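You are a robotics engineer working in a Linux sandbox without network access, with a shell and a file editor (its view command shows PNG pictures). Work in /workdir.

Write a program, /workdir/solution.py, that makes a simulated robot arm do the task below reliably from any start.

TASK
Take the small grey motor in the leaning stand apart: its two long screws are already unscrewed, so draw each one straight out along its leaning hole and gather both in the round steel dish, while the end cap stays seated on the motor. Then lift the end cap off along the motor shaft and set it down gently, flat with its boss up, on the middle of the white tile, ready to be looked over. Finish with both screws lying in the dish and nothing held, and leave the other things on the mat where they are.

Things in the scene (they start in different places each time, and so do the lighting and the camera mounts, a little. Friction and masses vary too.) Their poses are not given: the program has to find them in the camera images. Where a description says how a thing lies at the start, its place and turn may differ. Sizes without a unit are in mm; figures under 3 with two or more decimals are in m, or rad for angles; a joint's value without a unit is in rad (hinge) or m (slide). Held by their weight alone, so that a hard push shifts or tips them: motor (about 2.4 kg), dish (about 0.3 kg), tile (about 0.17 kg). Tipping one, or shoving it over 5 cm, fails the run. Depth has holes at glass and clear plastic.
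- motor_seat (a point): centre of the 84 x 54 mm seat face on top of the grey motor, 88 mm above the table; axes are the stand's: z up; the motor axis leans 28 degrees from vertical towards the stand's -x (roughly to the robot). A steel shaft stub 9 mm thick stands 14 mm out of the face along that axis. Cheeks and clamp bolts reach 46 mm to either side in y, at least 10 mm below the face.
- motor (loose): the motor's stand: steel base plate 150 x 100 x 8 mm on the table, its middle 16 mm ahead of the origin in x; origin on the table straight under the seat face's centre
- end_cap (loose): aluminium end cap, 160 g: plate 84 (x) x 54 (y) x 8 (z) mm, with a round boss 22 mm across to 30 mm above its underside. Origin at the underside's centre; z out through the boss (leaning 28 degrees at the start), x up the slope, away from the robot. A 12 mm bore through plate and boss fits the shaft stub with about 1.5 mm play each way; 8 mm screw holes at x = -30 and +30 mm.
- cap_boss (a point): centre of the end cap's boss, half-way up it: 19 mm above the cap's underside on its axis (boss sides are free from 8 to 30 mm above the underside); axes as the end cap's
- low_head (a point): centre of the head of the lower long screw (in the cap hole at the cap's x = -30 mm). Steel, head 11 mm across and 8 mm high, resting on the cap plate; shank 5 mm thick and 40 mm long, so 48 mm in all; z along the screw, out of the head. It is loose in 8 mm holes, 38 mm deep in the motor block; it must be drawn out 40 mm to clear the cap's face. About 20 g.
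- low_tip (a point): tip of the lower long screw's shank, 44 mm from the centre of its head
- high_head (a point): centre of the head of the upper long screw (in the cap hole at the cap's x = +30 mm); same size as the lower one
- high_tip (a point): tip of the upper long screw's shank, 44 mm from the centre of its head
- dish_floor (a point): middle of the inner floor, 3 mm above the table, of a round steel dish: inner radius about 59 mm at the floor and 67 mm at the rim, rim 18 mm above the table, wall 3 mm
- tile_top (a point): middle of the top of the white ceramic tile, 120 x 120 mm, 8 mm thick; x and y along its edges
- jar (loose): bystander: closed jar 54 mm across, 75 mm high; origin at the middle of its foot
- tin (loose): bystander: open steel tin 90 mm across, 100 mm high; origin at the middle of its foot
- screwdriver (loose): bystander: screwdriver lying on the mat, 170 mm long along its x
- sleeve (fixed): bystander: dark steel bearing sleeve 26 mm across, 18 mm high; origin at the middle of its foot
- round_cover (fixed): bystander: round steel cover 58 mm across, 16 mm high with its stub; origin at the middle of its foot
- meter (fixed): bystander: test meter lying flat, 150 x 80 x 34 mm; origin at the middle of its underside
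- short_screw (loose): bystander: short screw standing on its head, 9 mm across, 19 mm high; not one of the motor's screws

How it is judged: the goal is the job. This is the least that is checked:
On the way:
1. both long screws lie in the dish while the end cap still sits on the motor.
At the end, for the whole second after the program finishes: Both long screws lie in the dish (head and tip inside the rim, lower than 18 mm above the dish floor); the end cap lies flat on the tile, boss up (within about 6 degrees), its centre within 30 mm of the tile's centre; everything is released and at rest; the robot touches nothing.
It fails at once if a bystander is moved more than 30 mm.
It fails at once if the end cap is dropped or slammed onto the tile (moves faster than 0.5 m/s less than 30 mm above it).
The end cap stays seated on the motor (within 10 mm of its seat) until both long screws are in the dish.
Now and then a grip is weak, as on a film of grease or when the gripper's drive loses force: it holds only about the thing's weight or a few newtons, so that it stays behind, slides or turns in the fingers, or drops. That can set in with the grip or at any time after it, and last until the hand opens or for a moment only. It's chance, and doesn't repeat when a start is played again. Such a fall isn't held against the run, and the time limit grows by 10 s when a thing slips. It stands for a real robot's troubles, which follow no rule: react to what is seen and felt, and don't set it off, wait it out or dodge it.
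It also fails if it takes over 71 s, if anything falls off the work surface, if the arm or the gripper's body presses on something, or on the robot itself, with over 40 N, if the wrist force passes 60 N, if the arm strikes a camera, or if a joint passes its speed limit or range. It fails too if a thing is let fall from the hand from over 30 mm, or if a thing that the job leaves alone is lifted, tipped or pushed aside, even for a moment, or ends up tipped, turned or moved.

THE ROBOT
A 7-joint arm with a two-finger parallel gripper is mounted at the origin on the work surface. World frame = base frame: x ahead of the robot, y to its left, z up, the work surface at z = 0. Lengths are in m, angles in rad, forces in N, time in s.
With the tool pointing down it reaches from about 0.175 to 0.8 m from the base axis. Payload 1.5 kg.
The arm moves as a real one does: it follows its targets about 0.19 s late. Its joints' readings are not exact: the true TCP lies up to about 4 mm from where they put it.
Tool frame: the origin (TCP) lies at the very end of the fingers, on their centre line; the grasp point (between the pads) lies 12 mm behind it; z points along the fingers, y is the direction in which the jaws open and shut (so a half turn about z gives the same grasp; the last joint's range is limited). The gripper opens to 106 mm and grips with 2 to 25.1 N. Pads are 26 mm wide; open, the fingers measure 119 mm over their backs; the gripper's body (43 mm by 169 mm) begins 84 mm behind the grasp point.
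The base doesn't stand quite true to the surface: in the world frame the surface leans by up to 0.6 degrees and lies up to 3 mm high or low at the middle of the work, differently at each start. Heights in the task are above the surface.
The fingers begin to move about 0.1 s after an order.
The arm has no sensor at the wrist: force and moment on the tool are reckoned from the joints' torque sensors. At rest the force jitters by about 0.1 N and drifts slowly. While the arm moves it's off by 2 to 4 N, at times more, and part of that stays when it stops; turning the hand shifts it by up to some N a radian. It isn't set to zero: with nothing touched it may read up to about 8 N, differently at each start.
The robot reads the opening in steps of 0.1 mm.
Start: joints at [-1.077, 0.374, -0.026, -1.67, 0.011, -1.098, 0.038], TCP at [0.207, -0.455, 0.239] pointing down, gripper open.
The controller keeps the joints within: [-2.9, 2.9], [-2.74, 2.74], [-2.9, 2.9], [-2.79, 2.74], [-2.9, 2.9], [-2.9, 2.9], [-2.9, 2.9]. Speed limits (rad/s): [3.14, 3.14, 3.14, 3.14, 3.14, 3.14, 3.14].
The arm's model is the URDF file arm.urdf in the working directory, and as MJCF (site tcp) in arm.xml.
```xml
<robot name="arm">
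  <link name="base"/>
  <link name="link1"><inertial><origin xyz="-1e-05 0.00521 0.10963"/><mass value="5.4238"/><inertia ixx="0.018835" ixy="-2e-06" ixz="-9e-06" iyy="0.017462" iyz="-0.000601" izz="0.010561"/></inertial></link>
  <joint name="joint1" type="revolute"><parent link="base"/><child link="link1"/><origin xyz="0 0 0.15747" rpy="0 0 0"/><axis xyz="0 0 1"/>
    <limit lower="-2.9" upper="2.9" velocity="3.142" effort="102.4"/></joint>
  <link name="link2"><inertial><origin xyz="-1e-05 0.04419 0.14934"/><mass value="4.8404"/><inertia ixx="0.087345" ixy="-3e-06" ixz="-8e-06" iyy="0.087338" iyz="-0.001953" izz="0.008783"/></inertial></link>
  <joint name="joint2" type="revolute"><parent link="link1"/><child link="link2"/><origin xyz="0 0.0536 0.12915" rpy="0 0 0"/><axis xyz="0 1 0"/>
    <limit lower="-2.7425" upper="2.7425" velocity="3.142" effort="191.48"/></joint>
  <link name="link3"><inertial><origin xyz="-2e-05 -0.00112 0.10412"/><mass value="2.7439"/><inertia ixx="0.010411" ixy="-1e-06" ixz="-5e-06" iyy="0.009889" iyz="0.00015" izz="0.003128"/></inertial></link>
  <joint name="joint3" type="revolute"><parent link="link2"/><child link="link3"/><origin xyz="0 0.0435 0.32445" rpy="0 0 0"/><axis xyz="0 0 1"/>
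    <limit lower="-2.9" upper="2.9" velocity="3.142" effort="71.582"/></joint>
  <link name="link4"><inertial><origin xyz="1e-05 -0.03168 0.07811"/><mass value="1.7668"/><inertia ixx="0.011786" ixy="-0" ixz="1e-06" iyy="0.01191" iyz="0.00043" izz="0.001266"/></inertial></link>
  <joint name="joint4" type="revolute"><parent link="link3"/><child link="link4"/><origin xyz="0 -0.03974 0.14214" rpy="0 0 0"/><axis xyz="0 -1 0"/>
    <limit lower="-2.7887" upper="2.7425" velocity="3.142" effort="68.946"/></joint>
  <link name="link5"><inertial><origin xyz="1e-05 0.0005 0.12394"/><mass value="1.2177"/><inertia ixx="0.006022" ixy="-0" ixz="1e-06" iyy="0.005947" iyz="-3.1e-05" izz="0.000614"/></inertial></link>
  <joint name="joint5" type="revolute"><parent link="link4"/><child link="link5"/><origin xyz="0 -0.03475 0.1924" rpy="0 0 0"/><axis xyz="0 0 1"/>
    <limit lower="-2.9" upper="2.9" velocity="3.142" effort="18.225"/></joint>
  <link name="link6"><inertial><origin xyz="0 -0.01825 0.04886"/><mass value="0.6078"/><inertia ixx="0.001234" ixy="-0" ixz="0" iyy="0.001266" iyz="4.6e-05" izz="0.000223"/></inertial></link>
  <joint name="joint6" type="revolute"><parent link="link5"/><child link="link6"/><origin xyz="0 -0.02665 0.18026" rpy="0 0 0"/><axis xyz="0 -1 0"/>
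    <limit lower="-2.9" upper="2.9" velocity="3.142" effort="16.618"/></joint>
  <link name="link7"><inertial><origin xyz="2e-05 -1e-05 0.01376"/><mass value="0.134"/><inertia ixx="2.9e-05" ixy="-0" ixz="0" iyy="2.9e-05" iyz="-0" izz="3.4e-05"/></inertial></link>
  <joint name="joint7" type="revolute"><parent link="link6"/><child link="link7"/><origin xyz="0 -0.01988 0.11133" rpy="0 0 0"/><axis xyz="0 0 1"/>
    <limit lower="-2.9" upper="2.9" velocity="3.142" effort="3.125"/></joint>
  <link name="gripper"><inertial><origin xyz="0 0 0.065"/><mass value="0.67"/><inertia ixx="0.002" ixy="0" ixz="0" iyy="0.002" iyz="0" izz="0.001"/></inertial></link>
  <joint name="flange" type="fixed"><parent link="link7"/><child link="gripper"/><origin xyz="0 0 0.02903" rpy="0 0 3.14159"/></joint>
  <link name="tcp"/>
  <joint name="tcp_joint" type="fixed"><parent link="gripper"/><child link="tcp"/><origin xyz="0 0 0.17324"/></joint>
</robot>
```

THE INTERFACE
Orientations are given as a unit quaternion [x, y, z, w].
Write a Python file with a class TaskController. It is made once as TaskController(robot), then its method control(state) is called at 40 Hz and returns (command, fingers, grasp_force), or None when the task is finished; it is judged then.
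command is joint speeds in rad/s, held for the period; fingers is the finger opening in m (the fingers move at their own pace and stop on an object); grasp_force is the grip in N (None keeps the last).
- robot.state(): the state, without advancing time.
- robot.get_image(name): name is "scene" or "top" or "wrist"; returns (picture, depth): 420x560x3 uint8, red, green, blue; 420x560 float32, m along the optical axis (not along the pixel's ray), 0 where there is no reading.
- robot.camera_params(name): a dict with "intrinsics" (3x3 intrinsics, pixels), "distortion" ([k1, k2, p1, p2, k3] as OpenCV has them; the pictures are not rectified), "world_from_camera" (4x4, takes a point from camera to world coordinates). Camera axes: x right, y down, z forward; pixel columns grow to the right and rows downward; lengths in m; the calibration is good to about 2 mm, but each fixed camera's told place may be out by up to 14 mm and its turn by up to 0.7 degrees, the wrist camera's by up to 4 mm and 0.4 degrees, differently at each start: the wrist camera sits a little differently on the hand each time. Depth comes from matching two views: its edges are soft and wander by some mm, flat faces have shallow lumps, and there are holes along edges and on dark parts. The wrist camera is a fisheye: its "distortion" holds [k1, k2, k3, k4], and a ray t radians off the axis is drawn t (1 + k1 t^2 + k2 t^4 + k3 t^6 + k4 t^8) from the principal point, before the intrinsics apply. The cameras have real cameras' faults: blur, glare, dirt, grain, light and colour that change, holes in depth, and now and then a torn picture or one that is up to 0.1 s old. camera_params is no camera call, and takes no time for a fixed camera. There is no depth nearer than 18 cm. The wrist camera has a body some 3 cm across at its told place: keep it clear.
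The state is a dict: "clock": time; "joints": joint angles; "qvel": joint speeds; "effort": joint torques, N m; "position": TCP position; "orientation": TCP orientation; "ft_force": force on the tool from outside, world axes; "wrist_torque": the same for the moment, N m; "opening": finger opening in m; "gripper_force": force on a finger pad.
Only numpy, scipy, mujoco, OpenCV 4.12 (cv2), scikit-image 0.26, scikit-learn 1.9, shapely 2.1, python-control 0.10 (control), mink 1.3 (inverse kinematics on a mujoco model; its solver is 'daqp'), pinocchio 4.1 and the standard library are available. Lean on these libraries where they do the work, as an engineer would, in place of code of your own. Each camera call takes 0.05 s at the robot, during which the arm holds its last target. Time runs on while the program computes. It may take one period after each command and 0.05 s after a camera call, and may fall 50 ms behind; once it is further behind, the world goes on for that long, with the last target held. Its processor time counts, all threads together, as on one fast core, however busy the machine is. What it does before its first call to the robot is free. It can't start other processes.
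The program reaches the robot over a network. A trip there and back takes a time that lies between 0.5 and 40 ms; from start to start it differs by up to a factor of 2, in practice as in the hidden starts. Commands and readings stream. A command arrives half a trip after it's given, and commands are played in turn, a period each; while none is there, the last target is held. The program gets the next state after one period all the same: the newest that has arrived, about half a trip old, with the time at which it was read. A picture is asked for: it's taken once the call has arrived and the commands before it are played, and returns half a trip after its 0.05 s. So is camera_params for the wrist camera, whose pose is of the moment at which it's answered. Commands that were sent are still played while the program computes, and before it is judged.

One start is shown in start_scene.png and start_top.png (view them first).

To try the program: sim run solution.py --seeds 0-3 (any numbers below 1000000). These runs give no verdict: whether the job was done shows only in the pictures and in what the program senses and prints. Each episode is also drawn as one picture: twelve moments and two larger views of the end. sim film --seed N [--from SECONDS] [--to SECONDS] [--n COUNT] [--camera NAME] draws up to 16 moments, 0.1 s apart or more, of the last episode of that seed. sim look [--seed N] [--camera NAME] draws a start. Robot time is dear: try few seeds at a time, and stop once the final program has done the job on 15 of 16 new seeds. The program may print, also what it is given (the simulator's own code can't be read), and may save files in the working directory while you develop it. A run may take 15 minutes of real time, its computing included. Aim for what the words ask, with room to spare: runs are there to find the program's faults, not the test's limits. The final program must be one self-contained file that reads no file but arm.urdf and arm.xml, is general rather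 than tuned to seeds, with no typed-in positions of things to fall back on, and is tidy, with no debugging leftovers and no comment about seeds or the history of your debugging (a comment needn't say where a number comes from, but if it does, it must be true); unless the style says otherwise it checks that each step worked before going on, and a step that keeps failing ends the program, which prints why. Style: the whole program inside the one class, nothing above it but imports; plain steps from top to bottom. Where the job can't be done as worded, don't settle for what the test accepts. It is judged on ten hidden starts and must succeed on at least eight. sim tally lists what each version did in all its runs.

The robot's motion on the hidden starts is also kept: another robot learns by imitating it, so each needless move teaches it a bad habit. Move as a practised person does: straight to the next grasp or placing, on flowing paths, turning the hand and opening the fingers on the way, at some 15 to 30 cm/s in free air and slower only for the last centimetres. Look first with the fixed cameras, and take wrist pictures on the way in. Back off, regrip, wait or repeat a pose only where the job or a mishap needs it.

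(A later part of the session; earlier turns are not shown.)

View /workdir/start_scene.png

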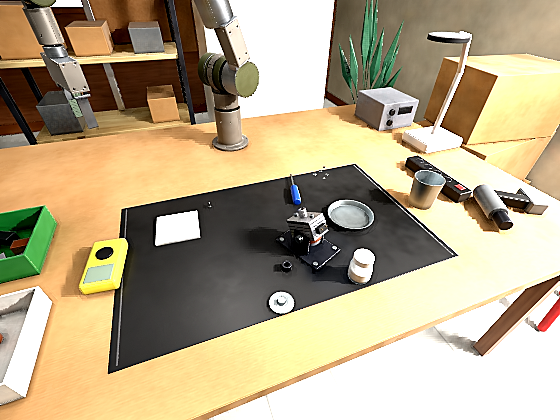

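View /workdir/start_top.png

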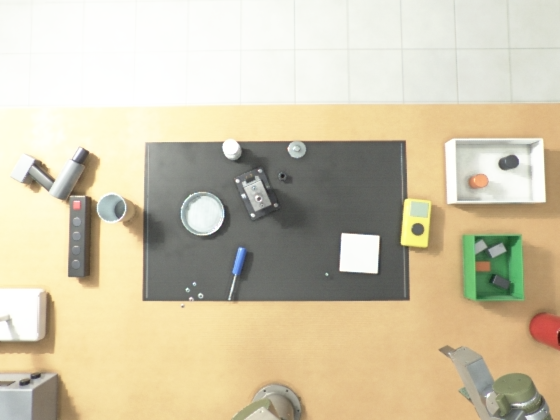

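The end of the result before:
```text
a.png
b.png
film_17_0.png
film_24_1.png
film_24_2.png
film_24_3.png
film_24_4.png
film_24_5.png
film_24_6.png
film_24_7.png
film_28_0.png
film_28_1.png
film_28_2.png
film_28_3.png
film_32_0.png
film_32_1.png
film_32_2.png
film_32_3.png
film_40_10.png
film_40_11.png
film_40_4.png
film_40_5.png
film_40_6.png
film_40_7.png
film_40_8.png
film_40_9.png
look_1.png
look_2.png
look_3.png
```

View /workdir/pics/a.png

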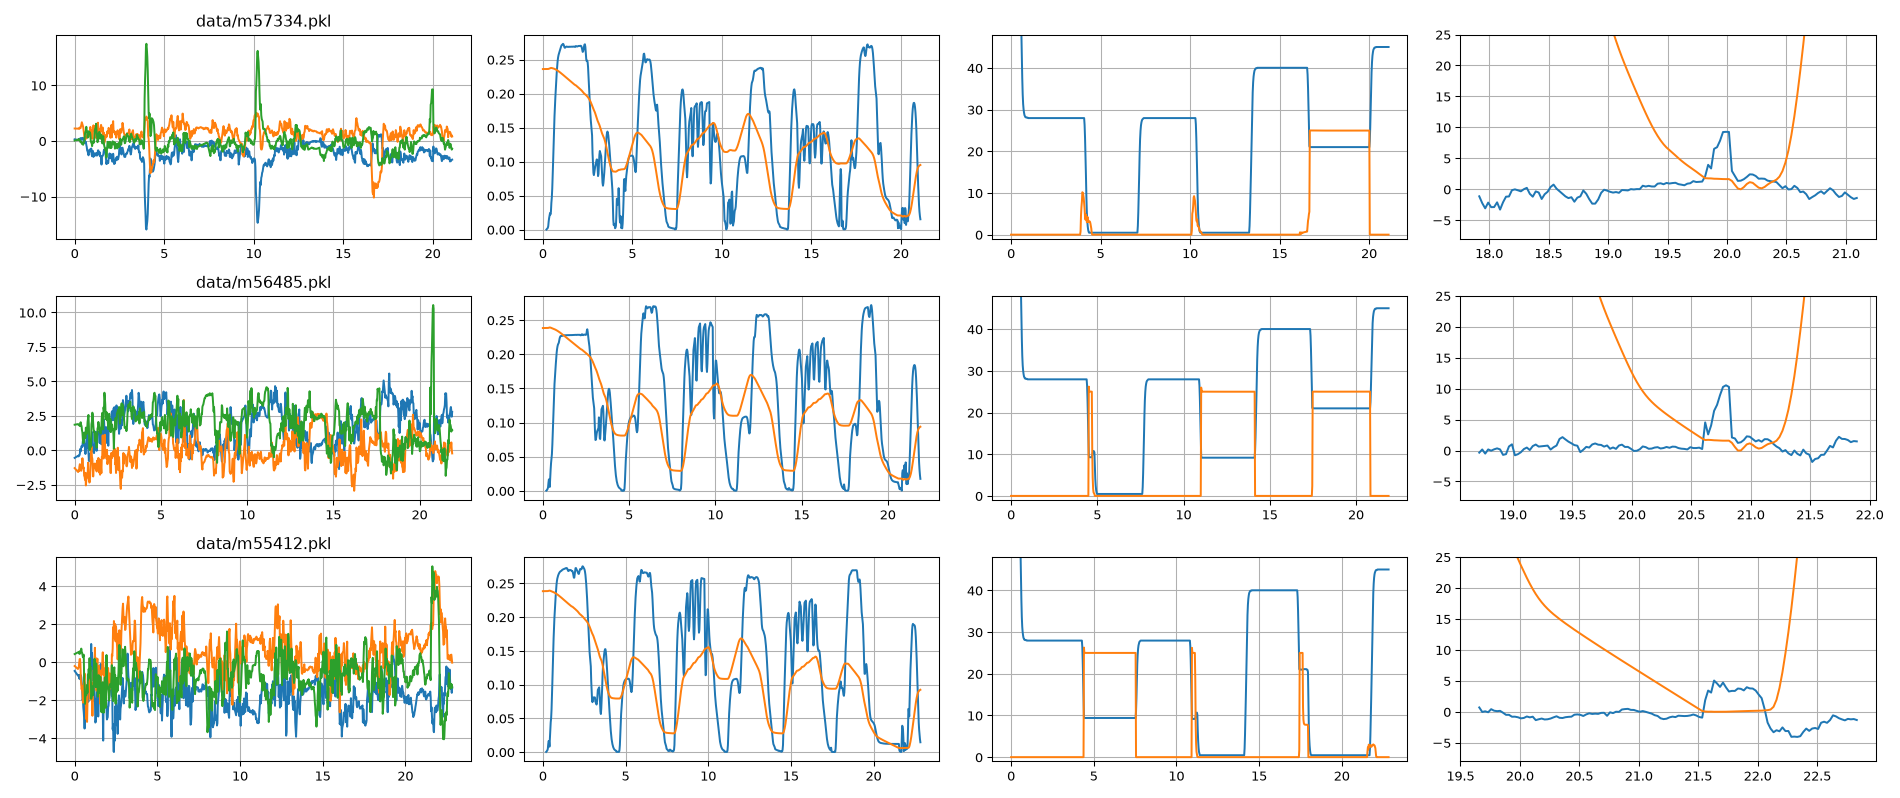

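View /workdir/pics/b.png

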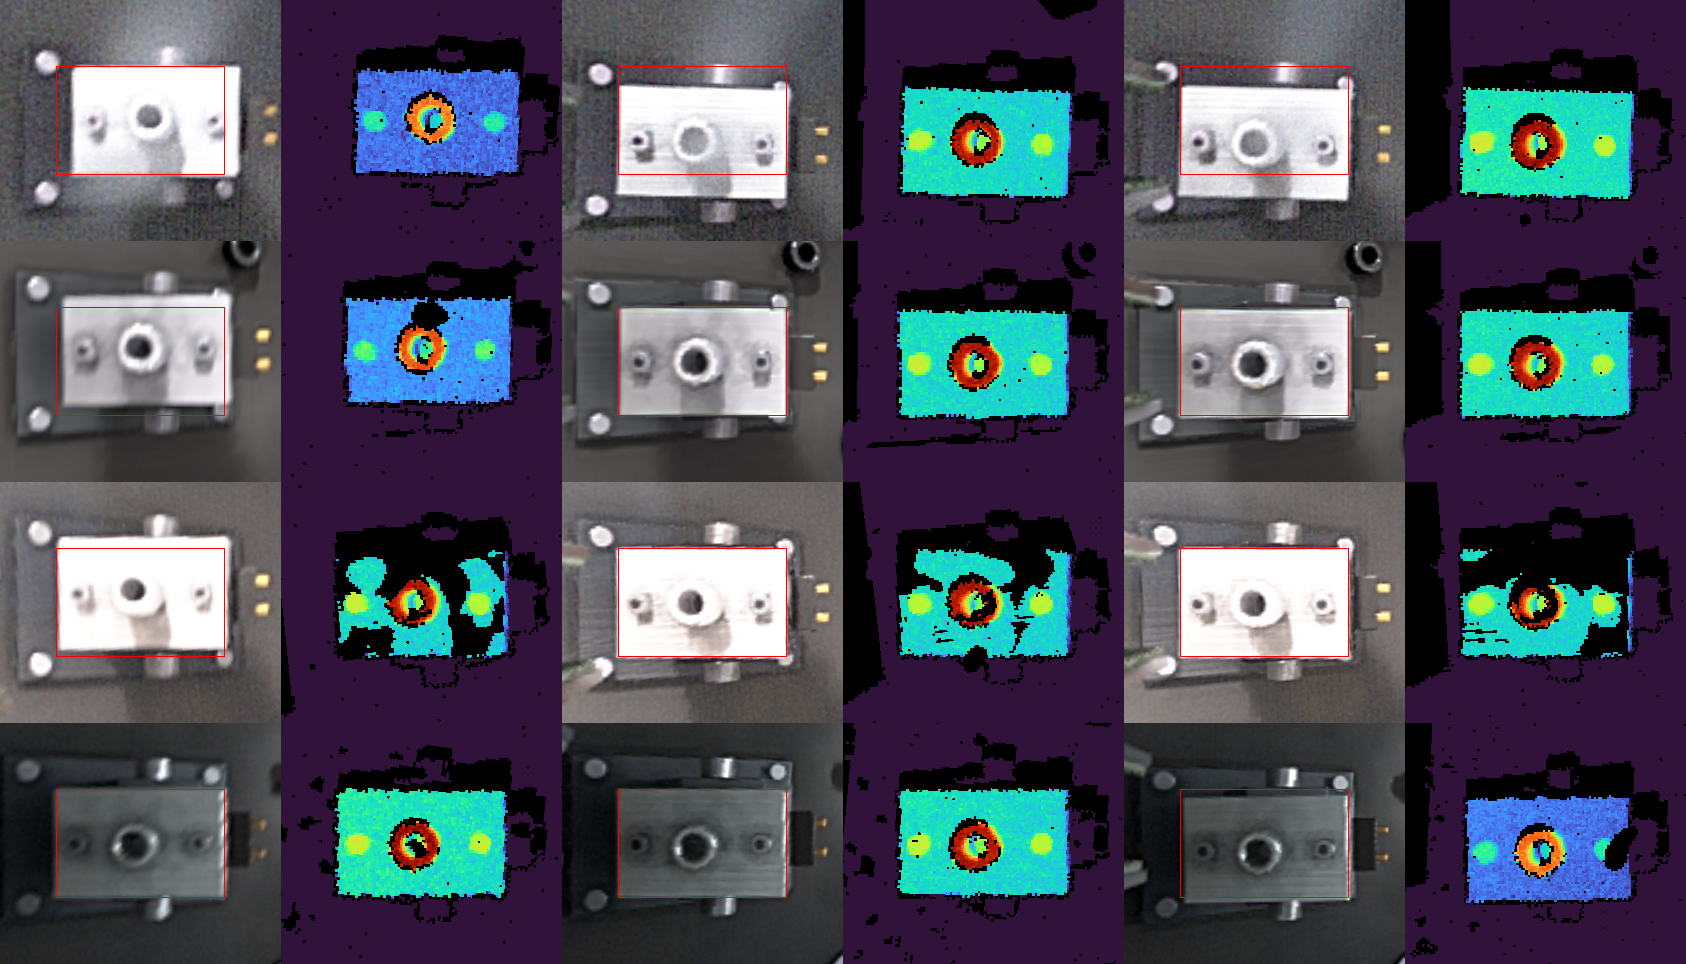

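```bash
cd /workdir; cp solution.py dev/sol_v1.py; cat > solution.py <<'E'
import cv2
import mink
import mujoco
import numpy as np
from scipy.optimize import least_squares
from scipy.spatial.transform import Rotation


class TaskController:
    """Draws the motor's two screws into the dish, then sets its end cap on the tile.

    The steps are generators: each `yield` lets one control period pass.
    A pose is (x, y, z, yaw, tilt, roll) of the hand, or of a face that the hand would point at.
    With all three angles zero the hand points straight down; tilt swings its tip forward.
    """

    DT = 0.025
    START_JOINTS = np.array([-1.077, 0.374, -0.026, -1.67, 0.011, -1.098, 0.038])
    FAST = 0.27                                   # m/s in free air
    TURN_RATE = 0.7                               # rad/s
    FULL_GRIP, LIGHT_GRIP = 25.0, 6.0             # N
    LEAN = np.radians(28)                         # of the motor's axis
    LAY_TILT = np.radians(58)                     # of the hand as it lays a drawn screw down
    PLATE_HEIGHT = 0.088 + 0.008 * np.cos(LEAN)   # of the seated cap's upper face, at its middle
    LOW_SCREW, BOSS, HIGH_SCREW = -0.031, 0.0, 0.031   # where to grasp along the cap's x
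    HEAD_WIDTH, BOSS_WIDTH = 0.011, 0.022
    GAP = 0.0015                                  # from the fingertips to the face under a grasp
    FACE_BIAS = 0.0013                            # a face is felt this much higher than it is seen
    LOOKOUTS = ((-0.08, 0.0), (-0.1, 0.1), (-0.1, -0.1), (0.02, 0.0), (-0.17, 0.0))   # from where a thing fell
    TRIES = 4

    def __init__(self, robot):
        cv2.setNumThreads(1)
        model = mujoco.MjModel.from_xml_path("arm.xml")
        self.arm = mink.Configuration(model, self.START_JOINTS)
        self.hand_task = mink.FrameTask("tcp", "site", position_cost=1.0, orientation_cost=0.3)
        # The wrist is nearly straight at the motor, so the elbow rather than joint 5 leans the hand sideways.
        self.elbow_task = mink.PostureTask(model, cost=[0, 0, 1e-3, 0, 2e-3, 0, 0], gain=0.2)
        self.elbow_task.set_target(np.zeros(7))
        self.limits = [mink.ConfigurationLimit(model, min_distance_from_limits=0.05),
                       mink.VelocityLimit(model, {f"joint{i}": 2.4 for i in range(1, 8)})]
        self.goal = self.pose_of(self.arm.get_transform_frame_to_world("tcp", "site").as_matrix())
        self.sent = self.goal.copy()
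        self.moves = []
        self.track = []
        self.fingers, self.grip = 0.106, self.FULL_GRIP
        self.in_dish = []
        self.robot = robot
        self.steps = self.job()

    def control(self, state):
        self.sense(state)
        try:
            next(self.steps)
        except StopIteration:
            return None
        except RuntimeError as why:
            self.say(f"giving up: {why}")
            return None
        return self.follow(), self.fingers, self.grip

    def say(self, news):
        print(f"{self.state['clock']:5.1f} s  {news}")

    # ------------------------------------------------------------------ the job

    def job(self):
        self.calibrate_wrist_camera()
        self.survey()
        rough = self.plate
        yield from self.locate_cap()
        # The top camera's error at the motor is much the same at the dish and the tile.
        self.dish[:3] += (self.plate - rough)[:3]
        self.tile[:3] += (self.plate - rough)[:3]
        yield from self.gather_screw(self.LOW_SCREW, count=1, next_grasp=self.HIGH_SCREW)
        yield from self.gather_screw(self.HIGH_SCREW, count=2, next_grasp=self.BOSS)
        yield from self.move_cap()

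    def locate_cap(self):
        """Comes in along the motor's axis and takes wrist pictures until two agree on the cap's pose."""
        self.fingers = 0.028
        yield from self.move(self.offset(self.plate, self.LOW_SCREW, up=0.125), self.FAST, 0.5)
        self.start_move(self.offset(self.plate, self.LOW_SCREW, up=0.06), 0.7, 0.5)
        yield from self.wait(0.2)
        fits = []
        for _ in range(10):
            yield from self.wait(0.25)
            fit = self.fit_cap(self.look("wrist"), self.plate)
            if fit is None:
                continue
            twins = [other for other in fits if np.all(abs(self.seen_from(fit, other)) < [0.003, 0.001, 0.0012])]
            fits.append(fit)
            self.plate = self.offset(np.mean([fit] + twins, axis=0), up=self.FACE_BIAS)
            self.start_move(self.offset(self.plate, self.LOW_SCREW, up=0.06), 0.1, 0.25)
            if twins:
                return
        raise RuntimeError("the wrist camera gets no steady fix on the end cap")

    def gather_screw(self, hole, count, next_grasp):
        """Brings one screw to the dish, from its hole or from wherever it has fallen."""
        where, screw, around = "hole", None, None
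        for _ in range(self.TRIES):
            if where == "hole":
                hold = yield from self.draw_screw(self.offset(self.plate, hole))
            else:
                hold = yield from self.pick_up_screw(screw, around)
            laid = hold is not None and (yield from self.lay_in_dish(*hold))
            if laid and (yield from self.return_and_count(next_grasp, count)):
                where = "dish"
            else:
                where, screw, around = yield from self.search_screw(hole, count, self.dish if laid else self.hand)
                if where == "hole":
                    yield from self.locate_cap()
                    yield from self.move(self.offset(self.plate, hole, up=0.06), self.FAST)
                elif where == "dish" or (where is None and laid):
                    where = "dish"
                    yield from self.move(self.offset(self.plate, next_grasp, up=0.07), self.FAST, 0.4)
            if where == "dish":
                self.say(f"screw {count} is in the dish")
                return
            if where is None:
                raise RuntimeError(f"screw {count} has fallen where it cannot be seen")
        raise RuntimeError(f"screw {count} does not get into the dish")

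    def draw_screw(self, head):
        """Draws a screw out along its hole. Gives how it is held (see lay_in_dish), or None if it is not."""
        for _ in range(self.TRIES):
            if not (yield from self.grasp(head, 0.028, self.HEAD_WIDTH)):
                return None
            if not (yield from self.until(self.empty, self.move(self.offset(head, up=0.075), 0.11))):
                # The head is held 44 mm from the tip, which is to end up just over the dish's floor.
                return np.array([-0.017, 0, 0.044 * np.cos(self.LAY_TILT) + 0.004]), 0.0, self.LAY_TILT
            if self.seen_from(head, self.hand)[2] > 0.036:
                return None
            self.say("the screw stayed in its hole; gripping it again")
        raise RuntimeError("the screw will not come out")

    def pick_up_screw(self, screw, around):
        """Picks up a fallen screw with the first grasp that has room. Gives how it is held, or None."""
        across = [(x, 0.0, np.radians(turn), opening, self.HEAD_WIDTH)
                  for turn, opening in ((0, 0.024), (0, 0.018), (30, 0.036), (-30, 0.036))
                  for x in ((-0.02,) if turn else (-0.016, -0.012, -0.028))]
        end_to_end = [(0.0, y, np.pi / 2, 0.058, 0.048) for y in (0.0, 0.008, -0.008)]
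        for x, y, turn, opening, width in across + end_to_end:
            face = self.turned(self.offset(screw, x, y), turn)
            if self.has_room(face, opening, around):
                break
        else:
            raise RuntimeError("the fallen screw lies where the hand has no room")
        if not (yield from self.reach_down(face, opening, width)):
            return None
        if (yield from self.until(self.empty, self.move(self.at_height(face, 0.14), 0.18))):
            return None
        if width > self.HEAD_WIDTH:
            return np.array([0, 0, 0.008]), np.copysign(np.pi / 2, face[3] - self.bearing(face)), 0.0
        return np.array([np.sign(self.seen_from(face, screw)[0]) * -0.018, 0, 0.008]), 0.0, 0.0

    def lay_in_dish(self, place, turn, tilt):
        """Lays the held screw on the freer side of the dish. With the hand at `place` (x, y, up in the dish's
        pose), turned and tilted so, the screw would lie in the middle. Tells if it was held to the end."""
        side = 1 if sum(self.seen_from(self.dish, screw)[1] for screw in self.in_dish) < 0 else -1
        spot = self.offset(self.dish, *(place + [0, side * 0.016, 0])) + [0, 0, 0, turn, tilt, 0]

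        def carry():
            yield from self.move(spot + [0, 0, 0.065 if tilt else 0.1, 0, 0, 0], self.FAST, 0.4)
            yield from self.move(spot + [0, 0, 0.02, 0, 0, 0], 0.18)

        def lower():
            yield from self.move(spot, 0.07)
            yield from self.arrive()

        if (yield from self.until(self.empty, carry())):
            return False
        pressed = self.push_sensor(12)
        if (yield from self.until(lambda: pressed() or self.empty(), lower())):
            yield from self.halt()
        yield from self.release(self.held_width + 0.017)
        yield from self.move(self.at_height(spot, 0.09), 0.22)
        return True

    def return_and_count(self, next_grasp, count):
        """Goes back over the motor and on the way in checks that the dish holds so many screws."""
        self.fingers = 0.04 if next_grasp == self.BOSS else 0.028
        yield from self.move(self.offset(self.plate, next_grasp, up=0.07), self.FAST, 0.4)
        self.start_move(self.offset(self.plate, next_grasp, up=0.045), 0.2, 0.4)
        for _ in range(2):
            yield from self.wait(0.25)
            if self.count_in_dish(self.look("wrist")) >= count:
                return True
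        return False

    def search_screw(self, hole, count, near):
        """Looks for a missing screw. Gives "dish", "hole", "table" or None; for "table" also the screw's pose
        and the points seen round it."""
        self.say("looking for the screw")
        for shift in self.LOOKOUTS:
            view, table = yield from self.look_down(near, shift)
            if self.count_in_dish(view) >= count:
                return "dish", None, None
            over_hole = self.rectify(view, self.offset(self.plate, hole, up=0.008), 0.004, 0.004, 0.001)[1]
            if np.mean(abs(over_hole[..., 2]) < 0.0035) > 0.5:
                return "hole", None, None
            for screw in self.find_screws(view, table, 0.21):
                if np.linalg.norm((screw - self.dish)[:2]) > 0.06:
                    return "table", screw, self.points_round(view, screw)
        return None, None, None

    def move_cap(self):
        """Brings the end cap to the tile, from its seat or from wherever it has fallen."""
        plate, around = self.plate, None
        for _ in range(self.TRIES):
            held = yield from self.lift_cap(plate, around)
            if held and (yield from self.set_cap_down()):
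                view = self.look("wrist")
                if self.on_tile(self.find_cap(view, self.tile, 0.06)):
                    break
            plate, around = yield from self.search_cap(self.hand)
            if self.on_tile(plate):
                break
        else:
            raise RuntimeError("the end cap does not get onto the tile")
        self.say("the end cap lies on the tile")

    def lift_cap(self, plate, around):
        """Lifts the cap by its boss: off the shaft, or off the table if the points round it there are given."""
        if around is None:
            held = yield from self.grasp(plate, 0.04, self.BOSS_WIDTH)
            clear = self.offset(plate, up=0.05)
        else:
            upright = np.r_[plate[:3], self.bearing(plate), 0, 0]
            faces = [self.turned(upright, np.radians(turn)) for turn in (0, 30, -30, 60, -60, 89)]
            faces = [face for face in faces if self.has_room(self.offset(face, up=0.003), 0.036, around)]
            if not faces:
                raise RuntimeError("the fallen end cap lies where the hand has no room")
            held = yield from self.reach_down(self.offset(faces[0], up=0.003), 0.036, self.BOSS_WIDTH)
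            near_tile = np.linalg.norm((plate - self.tile)[:2]) < 0.1
            clear = self.at_height(faces[0], 0.06 if near_tile else 0.16)
        return held and not (yield from self.until(self.empty, self.move(clear, 0.11)))

    def set_cap_down(self):
        """Carries the cap to the tile, lowers it until it is felt to stand, and lets go. Tells if it did."""
        spot = np.r_[self.offset(self.tile, up=0.008 + self.GAP)[:3], self.goal[3], 0, 0]

        def carry():
            yield from self.move(self.at_height(spot, min(self.goal[2], 0.1)), self.FAST, 0.4)
            yield from self.move(self.offset(spot, up=0.03), 0.18)
            yield from self.move(self.offset(spot, up=0.024), 0.045)

        if (yield from self.until(self.empty, carry())):
            return False
        pressed = self.push_sensor(5)
        if (yield from self.until(pressed, self.move(self.offset(spot, up=0.009), 0.045))):
            # It has slid or turned in the fingers: a light grip lets the tile set it straight.
            self.grip = self.LIGHT_GRIP
            yield from self.halt(back=0.002)
            yield from self.wait(0.3)
            pressed = self.push_sensor(5)
        yield from self.until(pressed, self.move(self.offset(spot, up=-0.012), 0.012, 0.2))
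        yield from self.halt()
        yield from self.release(0.045)
        yield from self.move(self.offset(spot, up=0.035), 0.2)
        yield from self.move(self.offset(spot, -0.03, up=0.08), 0.2)
        yield from self.arrive()
        return True

    def search_cap(self, near):
        """Looks for the cap. Gives the pose of its plate and, unless it is on its seat, the points round it."""
        self.say("looking for the end cap")
        self.fingers = 0.04
        if np.linalg.norm((near - self.plate)[:3]) < 0.06:
            yield from self.move(self.offset(self.plate, -0.01, up=0.075), 0.15)
            yield from self.arrive()
            plate = self.find_cap(self.look("wrist"), self.offset(self.plate, up=-0.008), 0.05)
            if plate is not None:
                return np.r_[plate[:3], self.plate[3:]], None
        for shift in self.LOOKOUTS:
            view, table = yield from self.look_down(near, shift)
            plate = self.find_cap(view, table, 0.21)
            if plate is not None:
                return plate, self.points_round(view, plate)
            plate = self.find_cap(view, self.offset(self.plate, up=-0.008), 0.05)
            if plate is not None:
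                yield from self.move(self.offset(self.plate, up=0.075), self.FAST)
                return np.r_[plate[:3], self.plate[3:]], None
        raise RuntimeError("the end cap is not to be seen lying boss up")

    def on_tile(self, plate):
        return (plate is not None and np.linalg.norm((plate - self.tile)[:2]) < 0.012
                and np.linalg.norm(plate[4:]) < np.radians(4))

    def look_down(self, near, shift):
        """Takes a still wrist picture from over a place. Gives it, and the table's pose at that place."""
        below = np.r_[near[:2], self.tile[2] - 0.008, self.bearing(near), 0, 0]
        self.fingers = 0.03
        if self.goal[2] < 0.14:
            yield from self.move(self.offset(self.goal, up=0.15 - self.goal[2]), 0.2)
        yield from self.move(self.offset(below, *shift, 0.17), self.FAST, 0.4)
        yield from self.arrive()
        view = self.look("wrist")
        return view, self.level(view, below, 0.2, 0.2)

    def reach_down(self, face, opening, width):
        """Goes over a thing on the table and grasps it from above."""
        self.fingers = opening
        yield from self.move(self.at_height(face, 0.15), self.FAST, 0.4)
        yield from self.move(self.offset(face, up=0.08), 0.15)
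        return (yield from self.grasp(face, opening, width))

    def grasp(self, face, opening, width):
        """Brings the fingertips down to a face and closes them. Tells if they hold a thing that wide."""
        def descend():
            yield from self.move(self.offset(face, up=0.018), 0.15)
            yield from self.move(self.offset(face, up=self.GAP), 0.05, 0.25)
            yield from self.arrive()

        self.fingers, self.grip, self.held_width = opening, self.FULL_GRIP, width
        yield from self.until(lambda: self.state["opening"] > width + 0.004, self.wait(0.4))
        if (yield from self.until(lambda: self.state["gripper_force"] > 1, descend())):
            yield from self.halt(back=0.001)
            if self.seen_from(face, self.hand)[2] > 0.005:
                self.say("the fingers ran into something")
                return False
            yield from self.arrive()
        self.fingers = 0.0
        yield from self.wait(0.15)
        yield from self.until(lambda: self.state["gripper_force"] > 15 or self.empty(), self.wait(0.4))
        return abs(self.state["opening"] - width) < 0.004

    def release(self, opening):
        self.fingers = opening
        yield from self.until(lambda: self.state["opening"] > opening - 0.008, self.wait(0.5))

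    def empty(self):
        return self.state["opening"] < min(self.held_width / 4, self.held_width - 0.008)

    def push_sensor(self, newtons):
        """A test of whether the upward force on the hand has grown by so much since now."""
        rest = self.state["ft_force"][2]
        return lambda: self.state["ft_force"][2] - rest > newtons

    def has_room(self, face, opening, points):
        """Whether the open hand can come down onto a face without meeting the points."""
        x, y, up = self.seen_from(face, points).T
        fingers = (abs(x) < 0.0145) & (abs(abs(y) - opening / 2 - 0.003) < 0.0045 + up / 10) & (up > 0.004)
        body = (abs(x) < 0.027) & (abs(y) < 0.09) & (up > 0.088)
        own = (np.hypot(x, y) < 0.03) & (abs(y) < opening / 2 - 0.001)
        return np.count_nonzero((fingers & ~own) | body) < 8

    # ------------------------------------------------------------------ poses

    @staticmethod
    def frame(pose):
        matrix = np.eye(4)
        matrix[:3, :3] = Rotation.from_euler("ZYX", [pose[3], -pose[4], np.pi + pose[5]]).as_matrix()
        matrix[:3, 3] = pose[:3]
        return matrix

    @staticmethod
    def pose_of(matrix):
        yaw, pitch, roll = Rotation.from_matrix(matrix[:3, :3]).as_euler("ZYX")
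        return np.r_[matrix[:3, 3], yaw, -pitch, roll % (2 * np.pi) - np.pi]

    def offset(self, pose, x=0.0, y=0.0, up=0.0):
        """The pose shifted along its own axes; `up` is backwards along the fingers."""
        return np.r_[self.frame(pose)[:3] @ [x, y, -up, 1], pose[3:]]

    def seen_from(self, pose, other):
        """The x, y and up of another pose, or of points, along the axes of a pose."""
        return (other[..., :3] - pose[:3]) @ self.frame(pose)[:3, :3] * [1, 1, -1]

    @staticmethod
    def at_height(pose, z):
        return np.r_[pose[:2], z, pose[3:]]

    @staticmethod
    def bearing(pose):
        return np.arctan2(pose[1], pose[0])

    def turned(self, pose, turn):
        """An upright pose turned so far, give or take the half turn that keeps the camera outward."""
        from_bearing = (pose[3] + turn - self.bearing(pose) + np.pi / 2) % np.pi - np.pi / 2
        return np.r_[pose[:3], self.bearing(pose) + from_bearing, 0, 0]

    # ------------------------------------------------------------------ moving

    def sense(self, state):
        self.state = state
        hand = np.eye(4)
        hand[:3, :3], hand[:3, 3] = Rotation.from_quat(state["orientation"]).as_matrix(), state["position"]
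        self.hand = self.pose_of(hand)
        self.track = self.track[-15:] + [np.r_[state["clock"], self.hand]]

    def start_move(self, pose, seconds, ramp):
        """Adds a straight move to those under way; moves that overlap blend into one path."""
        self.moves.append([0.0, seconds, ramp, pose - self.goal])
        self.goal = np.array(pose)

    def move(self, pose, speed, ramp=0.3):
        """Returns as the move begins to slow down, so that the next one flows out of it."""
        step = pose - self.goal
        seconds = max(np.linalg.norm(step[:3]) / speed, np.linalg.norm(step[3:]) / self.TURN_RATE, self.DT)
        self.start_move(pose, seconds, ramp)
        yield from self.wait(seconds)

    def wait(self, seconds):
        for _ in range(round(seconds / self.DT)):
            yield

    def arrive(self):
        while self.moves:
            yield
        yield from self.until(lambda: np.linalg.norm((self.hand - self.goal)[:3]) < 0.002, self.wait(0.4))

    def halt(self, back=0.0):
        """Takes the target, which runs ahead of the arm, back to where the hand is."""
        self.start_move(self.offset(self.hand, up=back), self.DT, 2 * self.DT)
        yield

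    def until(self, event, steps):
        """Runs the steps, but drops them and their moves if the event comes first. Tells if it came."""
        for _ in steps:
            if event():
                self.moves, self.goal = [], self.sent.copy()
                return True
            yield
        return False

    def follow(self):
        """Advances the moves by one period and gives the joint speeds that follow them."""
        def run_up(t, ramp):
            u = min(max(t, 0), ramp)
            return u / 2 - ramp / (2 * np.pi) * np.sin(np.pi * u / ramp) + max(t - ramp, 0)

        self.sent = self.goal.copy()
        for move in self.moves:
            move[0] += self.DT
            t, seconds, ramp, step = move
            self.sent -= step * (1 - (run_up(t, ramp) - run_up(t - seconds, ramp)) / seconds)
        self.moves = [move for move in self.moves if move[0] < move[1] + move[2]]
        self.hand_task.set_target(mink.SE3.from_matrix(self.frame(self.sent)))
        speeds = mink.solve_ik(self.arm, [self.hand_task, self.elbow_task], self.DT, "daqp",
                               damping=1e-7, limits=self.limits)
        self.arm.integrate_inplace(speeds, self.DT)
        return speeds

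    # ------------------------------------------------------------------ finding things

    def calibrate_wrist_camera(self):
        """Corrects the wrist camera's place on the hand by where it sees the fingers against the wood."""
        self.cameras = {name: self.robot.camera_params(name) for name in ("top", "wrist")}
        self.sense(self.robot.state())
        self.mount = np.linalg.inv(self.frame(self.hand)) @ self.cameras["wrist"]["world_from_camera"]
        half = self.state["opening"] * 500
        outline = (([9, half, -0.7], [-10, half, -0.7]), ([-13, half, -5], [-13, half, -48]),
                   ([12, half + 7.9, -36], [12, half + 6.6, -5]))
        edges = np.concatenate([self.edge(*np.multiply(ends[::side], [1, side, 1]), 10)
                                for side in (-1, 1) for ends in outline])
        for _ in range(self.TRIES):
            view = dict(self.look("wrist"), world_from_camera=self.mount)
            warmth = cv2.GaussianBlur(view["picture"].astype(np.float32) @ np.float32([1, 0, -1]), (0, 0), 0.8)
            shift, share = self.fit_edges(view, warmth, edges, lambda shift, points: points + shift, (7, 4, 2, 2))
            if share > 0.7:
                self.mount[:3, 3] -= shift
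                return
        self.say("the fingers do not show clearly; keeping the wrist camera's told place")

    def survey(self):
        """Finds the motor, the dish and the tile with the top camera, over the table in front of the robot."""
        step, half = 0.003, np.array([0.27, 0.48])
        y, x = np.mgrid[-28:29, -28:29] * step
        rim = np.exp(-((np.hypot(x, y) - 0.067) / 0.005) ** 2).astype(np.float32)
        reaches = [np.maximum(abs(x * np.cos(a) + y * np.sin(a)), abs(y * np.cos(a) - x * np.sin(a)))
                   for a in np.radians(np.arange(0, 90, 10))]
        squares = [np.clip((0.06 - reach) / step + 0.5, 0, 1).astype(np.float32) for reach in reaches]
        for _ in range(self.TRIES):
            view = self.look("top")
            table = self.level(view, np.array([0.55, 0, 0, 0, 0, 0]), *half)
            picture, points = self.rectify(view, self.offset(table, up=0.012), *half, step)
            points[..., 2] += 0.012
            votes, yaw, motor = self.find_motor(points, half, step)

            height = np.clip(np.nan_to_num(points[..., 2]), 0, 0.025).astype(np.float32)
            _, dish_match, _, dish = cv2.minMaxLoc(cv2.matchTemplate(height, rim, cv2.TM_CCOEFF_NORMED))
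            matches = np.max([sum(cv2.matchTemplate(layer, square, cv2.TM_CCOEFF_NORMED)
                                  for layer in (picture.min(axis=2), height)) / 2 for square in squares], axis=0)
            for taken in (dish, ((motor + half) / step - 28).astype(int).tolist()):
                cv2.circle(matches, taken, 35, 0, -1)
            _, tile_match, _, tile = cv2.minMaxLoc(matches)

            if votes > 100 and dish_match > 0.4 and tile_match > 0.55:
                dish, tile = (self.offset(table, *(np.add(at, 28) * step - half))[:2] for at in (dish, tile))
                self.plate = np.r_[self.offset(table, *motor)[:2], self.PLATE_HEIGHT, -yaw, self.LEAN, 0]
                self.dish = np.r_[dish, 0.003, self.bearing(dish), 0, 0]
                self.tile = np.r_[tile, 0.008, self.bearing(tile), 0, 0]
                return
        raise RuntimeError("the top camera does not show the motor, the dish and the tile")

    def find_motor(self, points, half, step):
        """Lets the points on the broadest tall thing vote for the cap's slanting plate: (votes, turn, x and y)."""
        points = points[points[..., 2] > 0.06]
        tall = points[(points[:, 2] > 0.08) & (points[:, 2] < 0.135)]
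        cover = np.histogram2d(tall[:, 1], tall[:, 0], [np.arange(-end, end, step) for end in half[::-1]])[0] > 0
        middle = np.array(cv2.minMaxLoc(cv2.GaussianBlur(cover.astype(np.float32), (0, 0), 7))[3]) * step - half
        near = points[np.linalg.norm(points[:, :2] - middle, axis=1) < 0.08] - [*middle, self.PLATE_HEIGHT]
        candidates = []
        for turn in np.radians(np.arange(-48, 49, 3)):
            axes = np.array([[np.cos(turn), np.sin(turn)], [-np.sin(turn), np.cos(turn)]])
            along, across = axes @ near[:, :2].T
            for shift in np.arange(-0.033, 0.01, step):
                on = (abs(along - shift) < 0.037) & (abs(near[:, 2] - (along - shift) * np.tan(self.LEAN)) < 0.005)
                votes = np.convolve(np.histogram(across[on], 30, (-0.045, 0.045))[0], np.ones(18), "valid")
                candidates.append((votes.max(), turn, middle + [shift, (votes.argmax() - 6) * step] @ axes))
        return max(candidates, key=lambda candidate: candidate[0])

    def fit_cap(self, view, guess):
        """The pose of the seated cap's plate, from its depth and its outline in a wrist picture, or None."""
        plate = self.onto_face(view, guess, 0.05, 0.04)
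        step, candidates = 0.0015, []
        for turn in np.radians(np.arange(-12, 13, 4)):
            pose = plate + [0, 0, 0, turn, 0, 0]
            picture, points = self.rectify(view, pose, 0.084, 0.069, step)
            grey = cv2.GaussianBlur(np.sqrt(picture.mean(axis=2)), (0, 0), 1.0)
            rise_y, rise_x = np.tanh(np.array(np.gradient(grey)) / 0.3)
            sides, ends = cv2.blur(rise_y, (53, 1)), cv2.blur(rise_x, (1, 33))
            flat = cv2.blur(np.nan_to_num(np.sign(0.004 - abs(points[..., 2]))), (57, 37))
            # On this grid the plate reaches 28 cells along x and 18 along y from its middle.
            match = (sides[:-36, 28:-28] - sides[36:, 28:-28] + 0.6 * (ends[18:-18, :-56] - ends[18:-18, 56:])
                     + flat[18:-18, 28:-28])
            _, best, _, at = cv2.minMaxLoc(match)
            candidates.append((best, self.offset(pose, *(np.array(at) - 28) * step)))
        match, plate = max(candidates, key=lambda candidate: candidate[0])

        def moved(numbers):
            return self.offset(plate, *numbers[:2]) + [0, 0, 0, numbers[2] / 0.04, 0, 0]

        def place(numbers, points):
            frame = self.frame(moved(numbers))
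            return points @ frame[:3, :3].T + frame[:3, 3]

        corners = np.array([[42, 27, 0], [-42, 27, 0], [-42, -27, 0], [42, -27, 0]])
        edges = np.concatenate([self.edge(0.93 * a + 0.07 * b, 0.07 * a + 0.93 * b, count)
                                for a, b, count in zip(corners, np.roll(corners, -1, axis=0), (24, 12, 24, 12))])
        fingertips = self.project(view, self.offset(view["hand"], 0.013)[None, :3])[0, 1]
        edges = edges[self.project(view, place(np.zeros(3), edges[:, 0]))[:, 1] < fingertips - 4]
        if match < 2.0 or len(edges) < 30:
            return None
        grey = cv2.GaussianBlur(view["picture"].astype(np.float32).mean(axis=2), (0, 0), 0.7)
        for reaches in ((4, 2), (2,)):
            plate = self.onto_face(view, plate, 0.04, 0.025)
            numbers, share = self.fit_edges(view, grey, edges, place, reaches)
            plate = moved(numbers)
        return plate if share > 0.6 else None

    def find_cap(self, view, base, half):
        """The pose of the plate of a cap that lies boss up on or near the base's plane, or None."""
        step = 0.002
        height = self.height_map(view, base, half, step)
        radius = np.hypot(*np.mgrid[-13:14, -13:14]) * step
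        shares = []
        for inner, outer, low, high in ((0.006, 0.0105, 0.024, 0.048), (0.014, 0.025, 0.004, 0.022)):
            ring = ((radius > inner) & (radius < outer)).astype(np.float32)
            evidence = np.nan_to_num(np.sign((height - low) * (high - height)))
            shares.append(cv2.filter2D(evidence, -1, ring / ring.sum(), borderType=cv2.BORDER_CONSTANT))
        _, best, _, at = cv2.minMaxLoc(np.minimum(*shares) + 0.2 * sum(shares))
        if best < 0.35:
            return None
        plate = self.offset(base, *(np.array(at) - len(height) // 2) * step, 0.012)
        plate = self.level(view, self.onto_face(view, plate, 0.025, 0.025), 0.026, 0.026)
        points = self.rectify(view, self.offset(plate, up=0.022), 0.018, 0.018, 0.001)[1]
        top = points[abs(points[..., 2]) < 0.003]
        if len(top) < 80:
            return None
        return self.offset(plate, *cv2.minEnclosingCircle(top[:, :2].astype(np.float32) * 1000)[0] / np.float32(1000),
                           self.FACE_BIAS)

    def find_screws(self, view, base, half):
        """The poses of long screws lying on or near the base's plane: under their middles, x towards the tip."""
        step = 0.0015
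        height = np.nan_to_num(self.height_map(view, base, half, step))
        ground = cv2.medianBlur(np.clip(height * 4000 + 40, 0, 255).astype(np.uint8), 19) / 4000 - 0.01
        relief = np.clip(height - ground, 0, 0.013).astype(np.float32)
        y, x = np.mgrid[-21:22, -21:22] * step
        turns, matches = np.radians(np.arange(0, 360, 10)), []
        for turn in turns:
            along, across = x * np.cos(turn) + y * np.sin(turn), y * np.cos(turn) - x * np.sin(turn)
            radius = np.where(along < -0.016, 0.0055, 0.0025)
            shape = ((abs(along) < 0.024) & (abs(across) < radius + 0.0003)) * (0.0035 - along * 0.07 + 0.8 * radius)
            window = (abs(along) < 0.031) & (abs(across) < radius + 0.004)
            # One minus the squared misfit in the window, as a share of the screw's own squared height.
            matches.append((2 * cv2.filter2D(relief, -1, shape) - cv2.filter2D(relief ** 2, -1, window * 1.0))
                           / np.sum(shape ** 2))
        best, screws = np.max(matches, axis=0), []
        for _ in range(3):
            _, match, _, (column, row) = cv2.minMaxLoc(best)
            self.dbg = getattr(self, "dbg", []) + [match]
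            if match < 0.4:
                break
            turn = turns[np.argmax([layer[row, column] for layer in matches])]
            middle = self.offset(base, *(np.array([column, row]) - len(best) // 2) * step, ground[row, column])
            screws.append(np.r_[middle[:3], base[3] - turn, 0, 0])
            cv2.ellipse(best, (column, row), (28, 6), np.degrees(turn), 0, 360, 0, -1)
        return screws

    def count_in_dish(self, view):
        screws = self.find_screws(view, self.level(view, self.dish, 0.08, 0.08), 0.066)
        screws = [screw for screw in screws if np.linalg.norm((screw - self.dish)[:2]) < 0.058]
        if len(screws) >= len(self.in_dish):
            self.in_dish = screws
        return len(screws)

    # ------------------------------------------------------------------ pictures

    def look(self, name):
        picture, depth = self.robot.get_image(name)
        self.sense(self.robot.state())
        view = dict(self.cameras[name], picture=picture, depth=depth)
        if name == "wrist":
            # The picture was taken as the call began.
            clock, *poses = np.transpose(self.track)
            view["hand"] = np.array([np.interp(clock[-1] - 0.05, clock, values) for values in poses])
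            view["world_from_camera"] = self.frame(view["hand"]) @ self.mount
        return view

    def project(self, view, points):
        camera = np.linalg.inv(view["world_from_camera"])
        local = points @ camera[:3, :3].T + camera[:3, 3]
        return cv2.fisheye.projectPoints(local[None], np.zeros(3), np.zeros(3),
                                         view["intrinsics"], view["distortion"])[0][0]

    def rectify(self, view, pose, half_x, half_y, step):
        """The picture and the seen points (x, y, up in the pose; NaN in holes) on a grid in the pose's plane."""
        nx, ny = round(half_x / step), round(half_y / step)
        plane = np.linalg.inv(view["world_from_camera"]) @ self.frame(pose)
        to_camera = plane[:3, [0, 1, 3]] @ [[step, 0, -nx * step], [0, step, -ny * step], [0, 0, 1]]
        lens = cv2.fisheye if len(view["distortion"]) == 4 else cv2
        maps = lens.initUndistortRectifyMap(view["intrinsics"], view["distortion"], np.linalg.inv(to_camera),
                                            np.eye(3), (2 * nx + 1, 2 * ny + 1), cv2.CV_32FC1)
        picture = cv2.remap(view["picture"], *maps, cv2.INTER_LINEAR).astype(np.float32)
        depth = cv2.remap(view["depth"], *maps, cv2.INTER_NEAREST)
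        y, x = np.mgrid[-ny:ny + 1, -nx:nx + 1] * step
        share = np.where(depth > 0, depth, np.nan) / (plane[2, 0] * x + plane[2, 1] * y + plane[2, 3])
        eye = np.linalg.inv(plane)[:3, 3] * [1, 1, -1]
        return picture, eye + share[..., None] * (np.dstack([x, y, 0 * x]) - eye)

    def height_map(self, view, base, half, step):
        """Heights over a square of the base's plane, as seen from straight above; NaN where nothing is seen."""
        points = self.rectify(view, base, half + 0.015, half + 0.015, 0.7 * step)[1]
        points = points[np.all(abs(points[..., :2]) < half - step, axis=2)]
        n = round(half / step)
        height = np.full((2 * n + 1, 2 * n + 1), np.nan, np.float32)
        columns, rows = np.round(points[:, :2] / step).astype(int).T + n
        height[rows, columns] = points[:, 2]
        return height

    def points_round(self, view, pose):
        """The world points that a view shows round a pose, up to the height of the motor and beyond."""
        points = self.rectify(view, pose, 0.3, 0.3, 0.002)[1]
        frame = self.frame(pose)
        return points[points[..., 2] > 0.002] * [1, 1, -1] @ frame[:3, :3].T + frame[:3, 3]

    def level(self, view, pose, half_x, half_y):
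        """The pose raised and leant onto the main plane that the view shows round it."""
        points = self.rectify(view, pose, half_x, half_y, half_x / 30)[1]
        points = points[abs(points[..., 2]) < 0.04]
        if len(points) < 100:
            return pose
        terms, up = np.c_[points[:, :2], np.ones(len(points))], points[:, 2]
        plane = np.array([0, 0, np.median(up)])
        for margin in np.array([1.0, 0.5, 0.35, 0.25]) * min(0.012, half_x / 5):
            on = abs(terms @ plane - up) < margin
            plane = np.linalg.lstsq(terms[on], up[on], rcond=None)[0]
        return self.offset(pose, up=plane[2]) + [0, 0, 0, 0, plane[0], -plane[1]]

    def onto_face(self, view, pose, half_x, half_y):
        """The pose moved along its normal onto the main parallel face near it, if depth shows one."""
        up = self.rectify(view, pose, half_x, half_y, 0.002)[1][..., 2]
        up = up[abs(up) < 0.025]
        if up.size < 60:
            return pose
        counts, levels = np.histogram(up, 50, (-0.025, 0.025))
        commonest = levels[np.convolve(counts, np.ones(3), "same").argmax()] + 0.0005
        return self.offset(pose, up=np.median(up[abs(up - commonest) < 0.003]))

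    @staticmethod
    def edge(start, end, count):
        """Pairs of close points along a model edge whose ends are given in mm."""
        points = np.linspace(start, end, count) / 1000
        return np.stack([points, points + (points[1] - points[0]) / 10], axis=1)

    def fit_edges(self, view, grey, edges, place, reaches):
        """Fits the three numbers with which `place` lays model edges (bright side on their right) on a
        wrist picture, searching so many pixels in each round. Also gives the share of points that agree."""
        numbers = np.zeros(3)
        for reach in reaches:
            pixels, ahead = (self.project(view, place(numbers, edges[:, i])) for i in (0, 1))
            normal = (ahead - pixels)[:, ::-1] * [-1, 1] / np.linalg.norm(ahead - pixels, axis=1, keepdims=True)
            shifts = np.arange(-reach - 0.5, reach + 0.6, 0.25)
            lines = (pixels[:, None] + shifts[:, None] * normal[:, None]).astype(np.float32)
            values = cv2.remap(grey, lines, None, cv2.INTER_CUBIC)
            found = pixels + normal * shifts[2 + np.argmax(values[:, 4:] - values[:, :-4], axis=1), None]
            fit = least_squares(lambda n: np.sum((self.project(view, place(n, edges[:, 0])) - found) * normal, axis=1),
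                                numbers, loss="cauchy", f_scale=0.5, x_scale=1e-3, max_nfev=6)
            numbers = fit.x
        return numbers, np.mean(abs(fit.fun) < 1.0)
E
cat > dev/off1.py <<'E'
import sys;sys.path.insert(0,'.')
from solution import *
import pickle,glob,time
np.set_printoptions(precision=1,suppress=True,linewidth=200)
c=TaskController(None)
for f in sorted(glob.glob('data/[nm]5*.pkl')):
    log,pics=pickle.load(open(f,'rb'));own=pics[-1]['own'];print(f)
    c.look=lambda n:pics[1];c.survey();print('  survey',c.seen_from(own['plate'],c.plate)*1e3,np.degrees(c.plate[3]-own['plate'][3]).round(1))
    for p in pics[2:5]:
        t=time.process_time();fit=c.fit_cap(p,c.plate);t=time.process_time()-t
        print('  cap',None if fit is None else (c.seen_from(own['plate'],fit)*1e3,np.degrees(fit[3]-own['plate'][3]).round(1)),round(t,3),end='')
    print()
    c.dish=np.r_[own['dish'],c.bearing(own['dish']),0,0];c.tile=np.r_[own['tile'],c.bearing(own['tile']),0,0]
    for k in (2,4,9,11,16):
        c.dbg=[];t=time.process_time();n=c.count_in_dish(pics[k]);print('  dish',k,n,np.round(c.dbg,2).tolist(),round(time.process_time()-t,3),end='')
    pl=c.find_cap(pics[-1],c.tile,.06);print('\n  final',None if pl is None else (c.seen_from(c.tile,pl)*1e3,np.degrees(pl[4:])))
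E
OMP_NUM_THREADS=1 python dev/off1.py
```

```text
data/m51650.pkl
  survey [ 7.7 -1.5 -4.7] 1.4
  cap (array([ 0.4,  0.1, -1.4]), np.float64(1.2)) 0.02  cap (array([-0.3,  0. , -1.2]), np.float64(-0.0)) 0.018  cap (array([ 0. ,  0. , -1.3]), np.float64(0.1)) 0.019
  dish 2 0 [0.26] 0.05  dish 4 0 [0.3] 0.051  dish 9 0 [0.28] 0.051  dish 11 0 [0.19] 0.051  dish 16 0 [0.24] 0.051
  final (array([0.7, 0.5, 6.8]), array([-0.2,  0.3]))
data/m52794.pkl
  survey [-3.   6.1  7.3] -0.1
  cap (array([ 0.1,  0.2, -1.3]), np.float64(0.6)) 0.019  cap (array([-0.1,  0.1, -1.1]), np.float64(-0.0)) 0.019  cap (array([ 0.1, -0.3, -1.9]), np.float64(-0.0)) 0.019
  dish 2 0 [0.25] 0.049  dish 4 0 [0.27] 0.05  dish 9 0 [0.29] 0.05  dish 11 0 [0.29] 0.051  dish 16 0 [0.24] 0.05
  final (array([ 1.4,  3.9, 10.2]), array([-0.1, -0.4]))
data/m53672.pkl
  survey [-2.7 -4.4  0.6] -3.3
  cap (array([ 0.5, -0.9, -2.1]), np.float64(-0.8)) 0.019  cap (array([-0. ,  0.1, -1.3]), np.float64(0.1)) 0.018  cap (array([-0. ,  0. , -1.2]), np.float64(0.0)) 0.019
  dish 2 0 [0.3] 0.051  dish 4 0 [0.27] 0.051  dish 9 2 [0.58, 0.42, 0.38] 0.051  dish 11 2 [0.61, 0.41, 0.38] 0.051  dish 16 3 [0.65, 0.59, 0.46] 0.052
  final (array([1.4, 0.3, 9.2]), array([-0.5,  0.1]))
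data/m54135.pkl
  survey [6.8 2.5 0.2] 6.9
  cap (array([ 0.2, -0.5, -1.5]), np.float64(0.2)) 0.02  cap (array([ 0. ,  0. , -1.3]), np.float64(0.0)) 0.018  cap (array([ 0.1,  0.1, -1.1]), np.float64(-0.0)) 0.018
  dish 2 0 [0.27] 0.05  dish 4 0 [0.29] 0.051  dish 9 3 [0.58, 0.47, 0.42] 0.051  dish 11 1 [0.62, 0.38] 0.051  dish 16 3 [0.65, 0.57, 0.47] 0.051
  final (array([ 1.2,  0.4, 11.6]), array([-0.2,  0.2]))
data/m55412.pkl
  survey [21.6  0.1 -7.7] 1.7
  cap (array([ 0.3,  0. , -1.4]), np.float64(-0.1)) 0.018  cap (array([ 0. , -0.1, -1.3]), np.float64(-0.2)) 0.017  cap (array([-0.7, -0.1, -1.8]), np.float64(0.0)) 0.017
  dish 2 0 [0.3] 0.051  dish 4 0 [0.27] 0.052  dish 9 3 [0.57, 0.48, 0.43] 0.05  dish 11 2 [0.48, 0.4, 0.38] 0.051  dish 16 3 [0.59, 0.41, 0.4] 0.05
  final None
data/m56485.pkl
  survey [ 3.9 10.5 -0.2] 12.2
  cap (array([ 0. ,  0.2, -1.2]), np.float64(0.2)) 0.018  cap (array([ 0.1, -0.2, -4. ]), np.float64(-0.3)) 0.017  cap (array([-0.4, -0.1, -1.1]), np.float64(0.0)) 0.017
  dish 2 0 [0.27] 0.051  dish 4 0 [0.28] 0.051  dish 9 0 [0.25] 0.051  dish 11 0 [0.3] 0.05  dish 16 3 [0.67, 0.45, 0.44] 0.053
  final (array([ 0.4,  1. , 11.6]), array([-0.7, -0.3]))
data/m57334.pkl
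  survey [ 4.6 15.1 -1.8] -1.1
  cap (array([ 7. , -0.9, -7.3]), np.float64(-0.0)) 0.019  cap (array([ 0.3, 10.9, -1.2]), np.float64(-1.8)) 0.017  cap (array([ 0.3, 11. , -0.4]), np.float64(-1.9)) 0.019
  dish 2 0 [0.26] 0.051  dish 4 0 [0.23] 0.052  dish 9 0 [0.25] 0.05  dish 11 0 [0.32] 0.051  dish 16 0 [0.27] 0.051
  final (array([-2.1, -2.1, 11.7]), array([-0.8,  0.4]))
data/m57629.pkl
  survey [ 2.  -6.  -0.3] -0.7
  cap (array([ 2.3, -5.3, -5.3]), np.float64(0.7)) 0.019  cap (array([ 0.1,  0. , -1.1]), np.float64(-0.3)) 0.018  cap (array([-0.5,  1.1, -1. ]), np.float64(-0.0)) 0.017
  dish 2 0 [0.29] 0.051  dish 4 0 [0.26] 0.05  dish 9 3 [0.62, 0.49, 0.46] 0.052  dish 11 2 [0.58, 0.4, 0.39] 0.05  dish 16 3 [0.55, 0.51, 0.48] 0.052
  final (array([ 0.6, -0.4, 10.4]), array([-0.3,  0.4]))
data/n53554.pkl
  survey [ -0.6 -19.3   4.2] -5.1
  cap (array([ 0.9, -0.4, -0.4]), np.float64(-0.0)) 0.019  cap (array([-0.4, -0.1, -1. ]), np.float64(-0.0)) 0.019  cap (array([-0.5,  3.4, -7.1]), np.float64(1.0)) 0.019
  dish 2 0 [0.32] 0.051  dish 4 0 [0.3] 0.051  dish 9 3 [0.65, 0.47, 0.47] 0.052  dish 11 0 [0.39] 0.052  dish 16 3 [0.57, 0.51, 0.42] 0.052
  final (array([ 0.6,  0.4, 11.1]), array([-0.7, -0.6]))
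data/n54125.pkl
  survey [16.8 -6.6 -5.1] -10.4
  cap (array([ 0. , -0.1, -1.3]), np.float64(0.1)) 0.021  cap (array([ 0. ,  0. , -1.2]), np.float64(-0.1)) 0.018  cap (array([-0.3,  0.3, -1.7]), np.float64(0.1)) 0.018
  dish 2 0 [0.3] 0.052  dish 4 0 [0.33] 0.052  dish 9 3 [0.67, 0.48, 0.44] 0.052  dish 11 3 [0.7, 0.47, 0.43] 0.053  dish 16 3 [0.66, 0.6, 0.45] 0.056
  final (array([ 0.5,  0.2, 11.1]), array([0.1, 0. ]))
data/n54412.pkl
  survey [ 6.2 13.5  1.1] 3.3
  cap (array([-0.6,  0.1, -1.5]), np.float64(0.3)) 0.021  cap (array([ 2.1, -0.9, -1.3]), np.float64(-0.0)) 0.019  cap (array([-0.1,  0. , -1.3]), np.float64(-0.1)) 0.019
  dish 2 0 [0.28] 0.053  dish 4 0 [0.33] 0.052  dish 9 1 [0.54, 0.39] 0.052  dish 11 0 [0.32] 0.052  dish 16 3 [0.69, 0.63, 0.44] 0.052
  final (array([0.8, 0.5, 8. ]), array([-0.1,  0.3]))
data/n55370.pkl
  survey [ 9.9 -5.1 -5.9] 6.4
  cap (array([ 1. , -5.5, -1.3]), np.float64(0.5)) 0.02  cap (array([-0.3, -0. , -1.3]), np.float64(-0.6)) 0.019  cap (array([ 0. ,  0.3, -1.3]), np.float64(-0.1)) 0.019
  dish 2 0 [0.29] 0.051  dish 4 0 [0.25] 0.052  dish 9 3 [0.65, 0.44, 0.43] 0.051  dish 11 3 [0.59, 0.45, 0.44] 0.052  dish 16 3 [0.69, 0.6, 0.43] 0.051
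  final (array([-0. , -0. , 10.8]), array([0.2, 0.6]))
```

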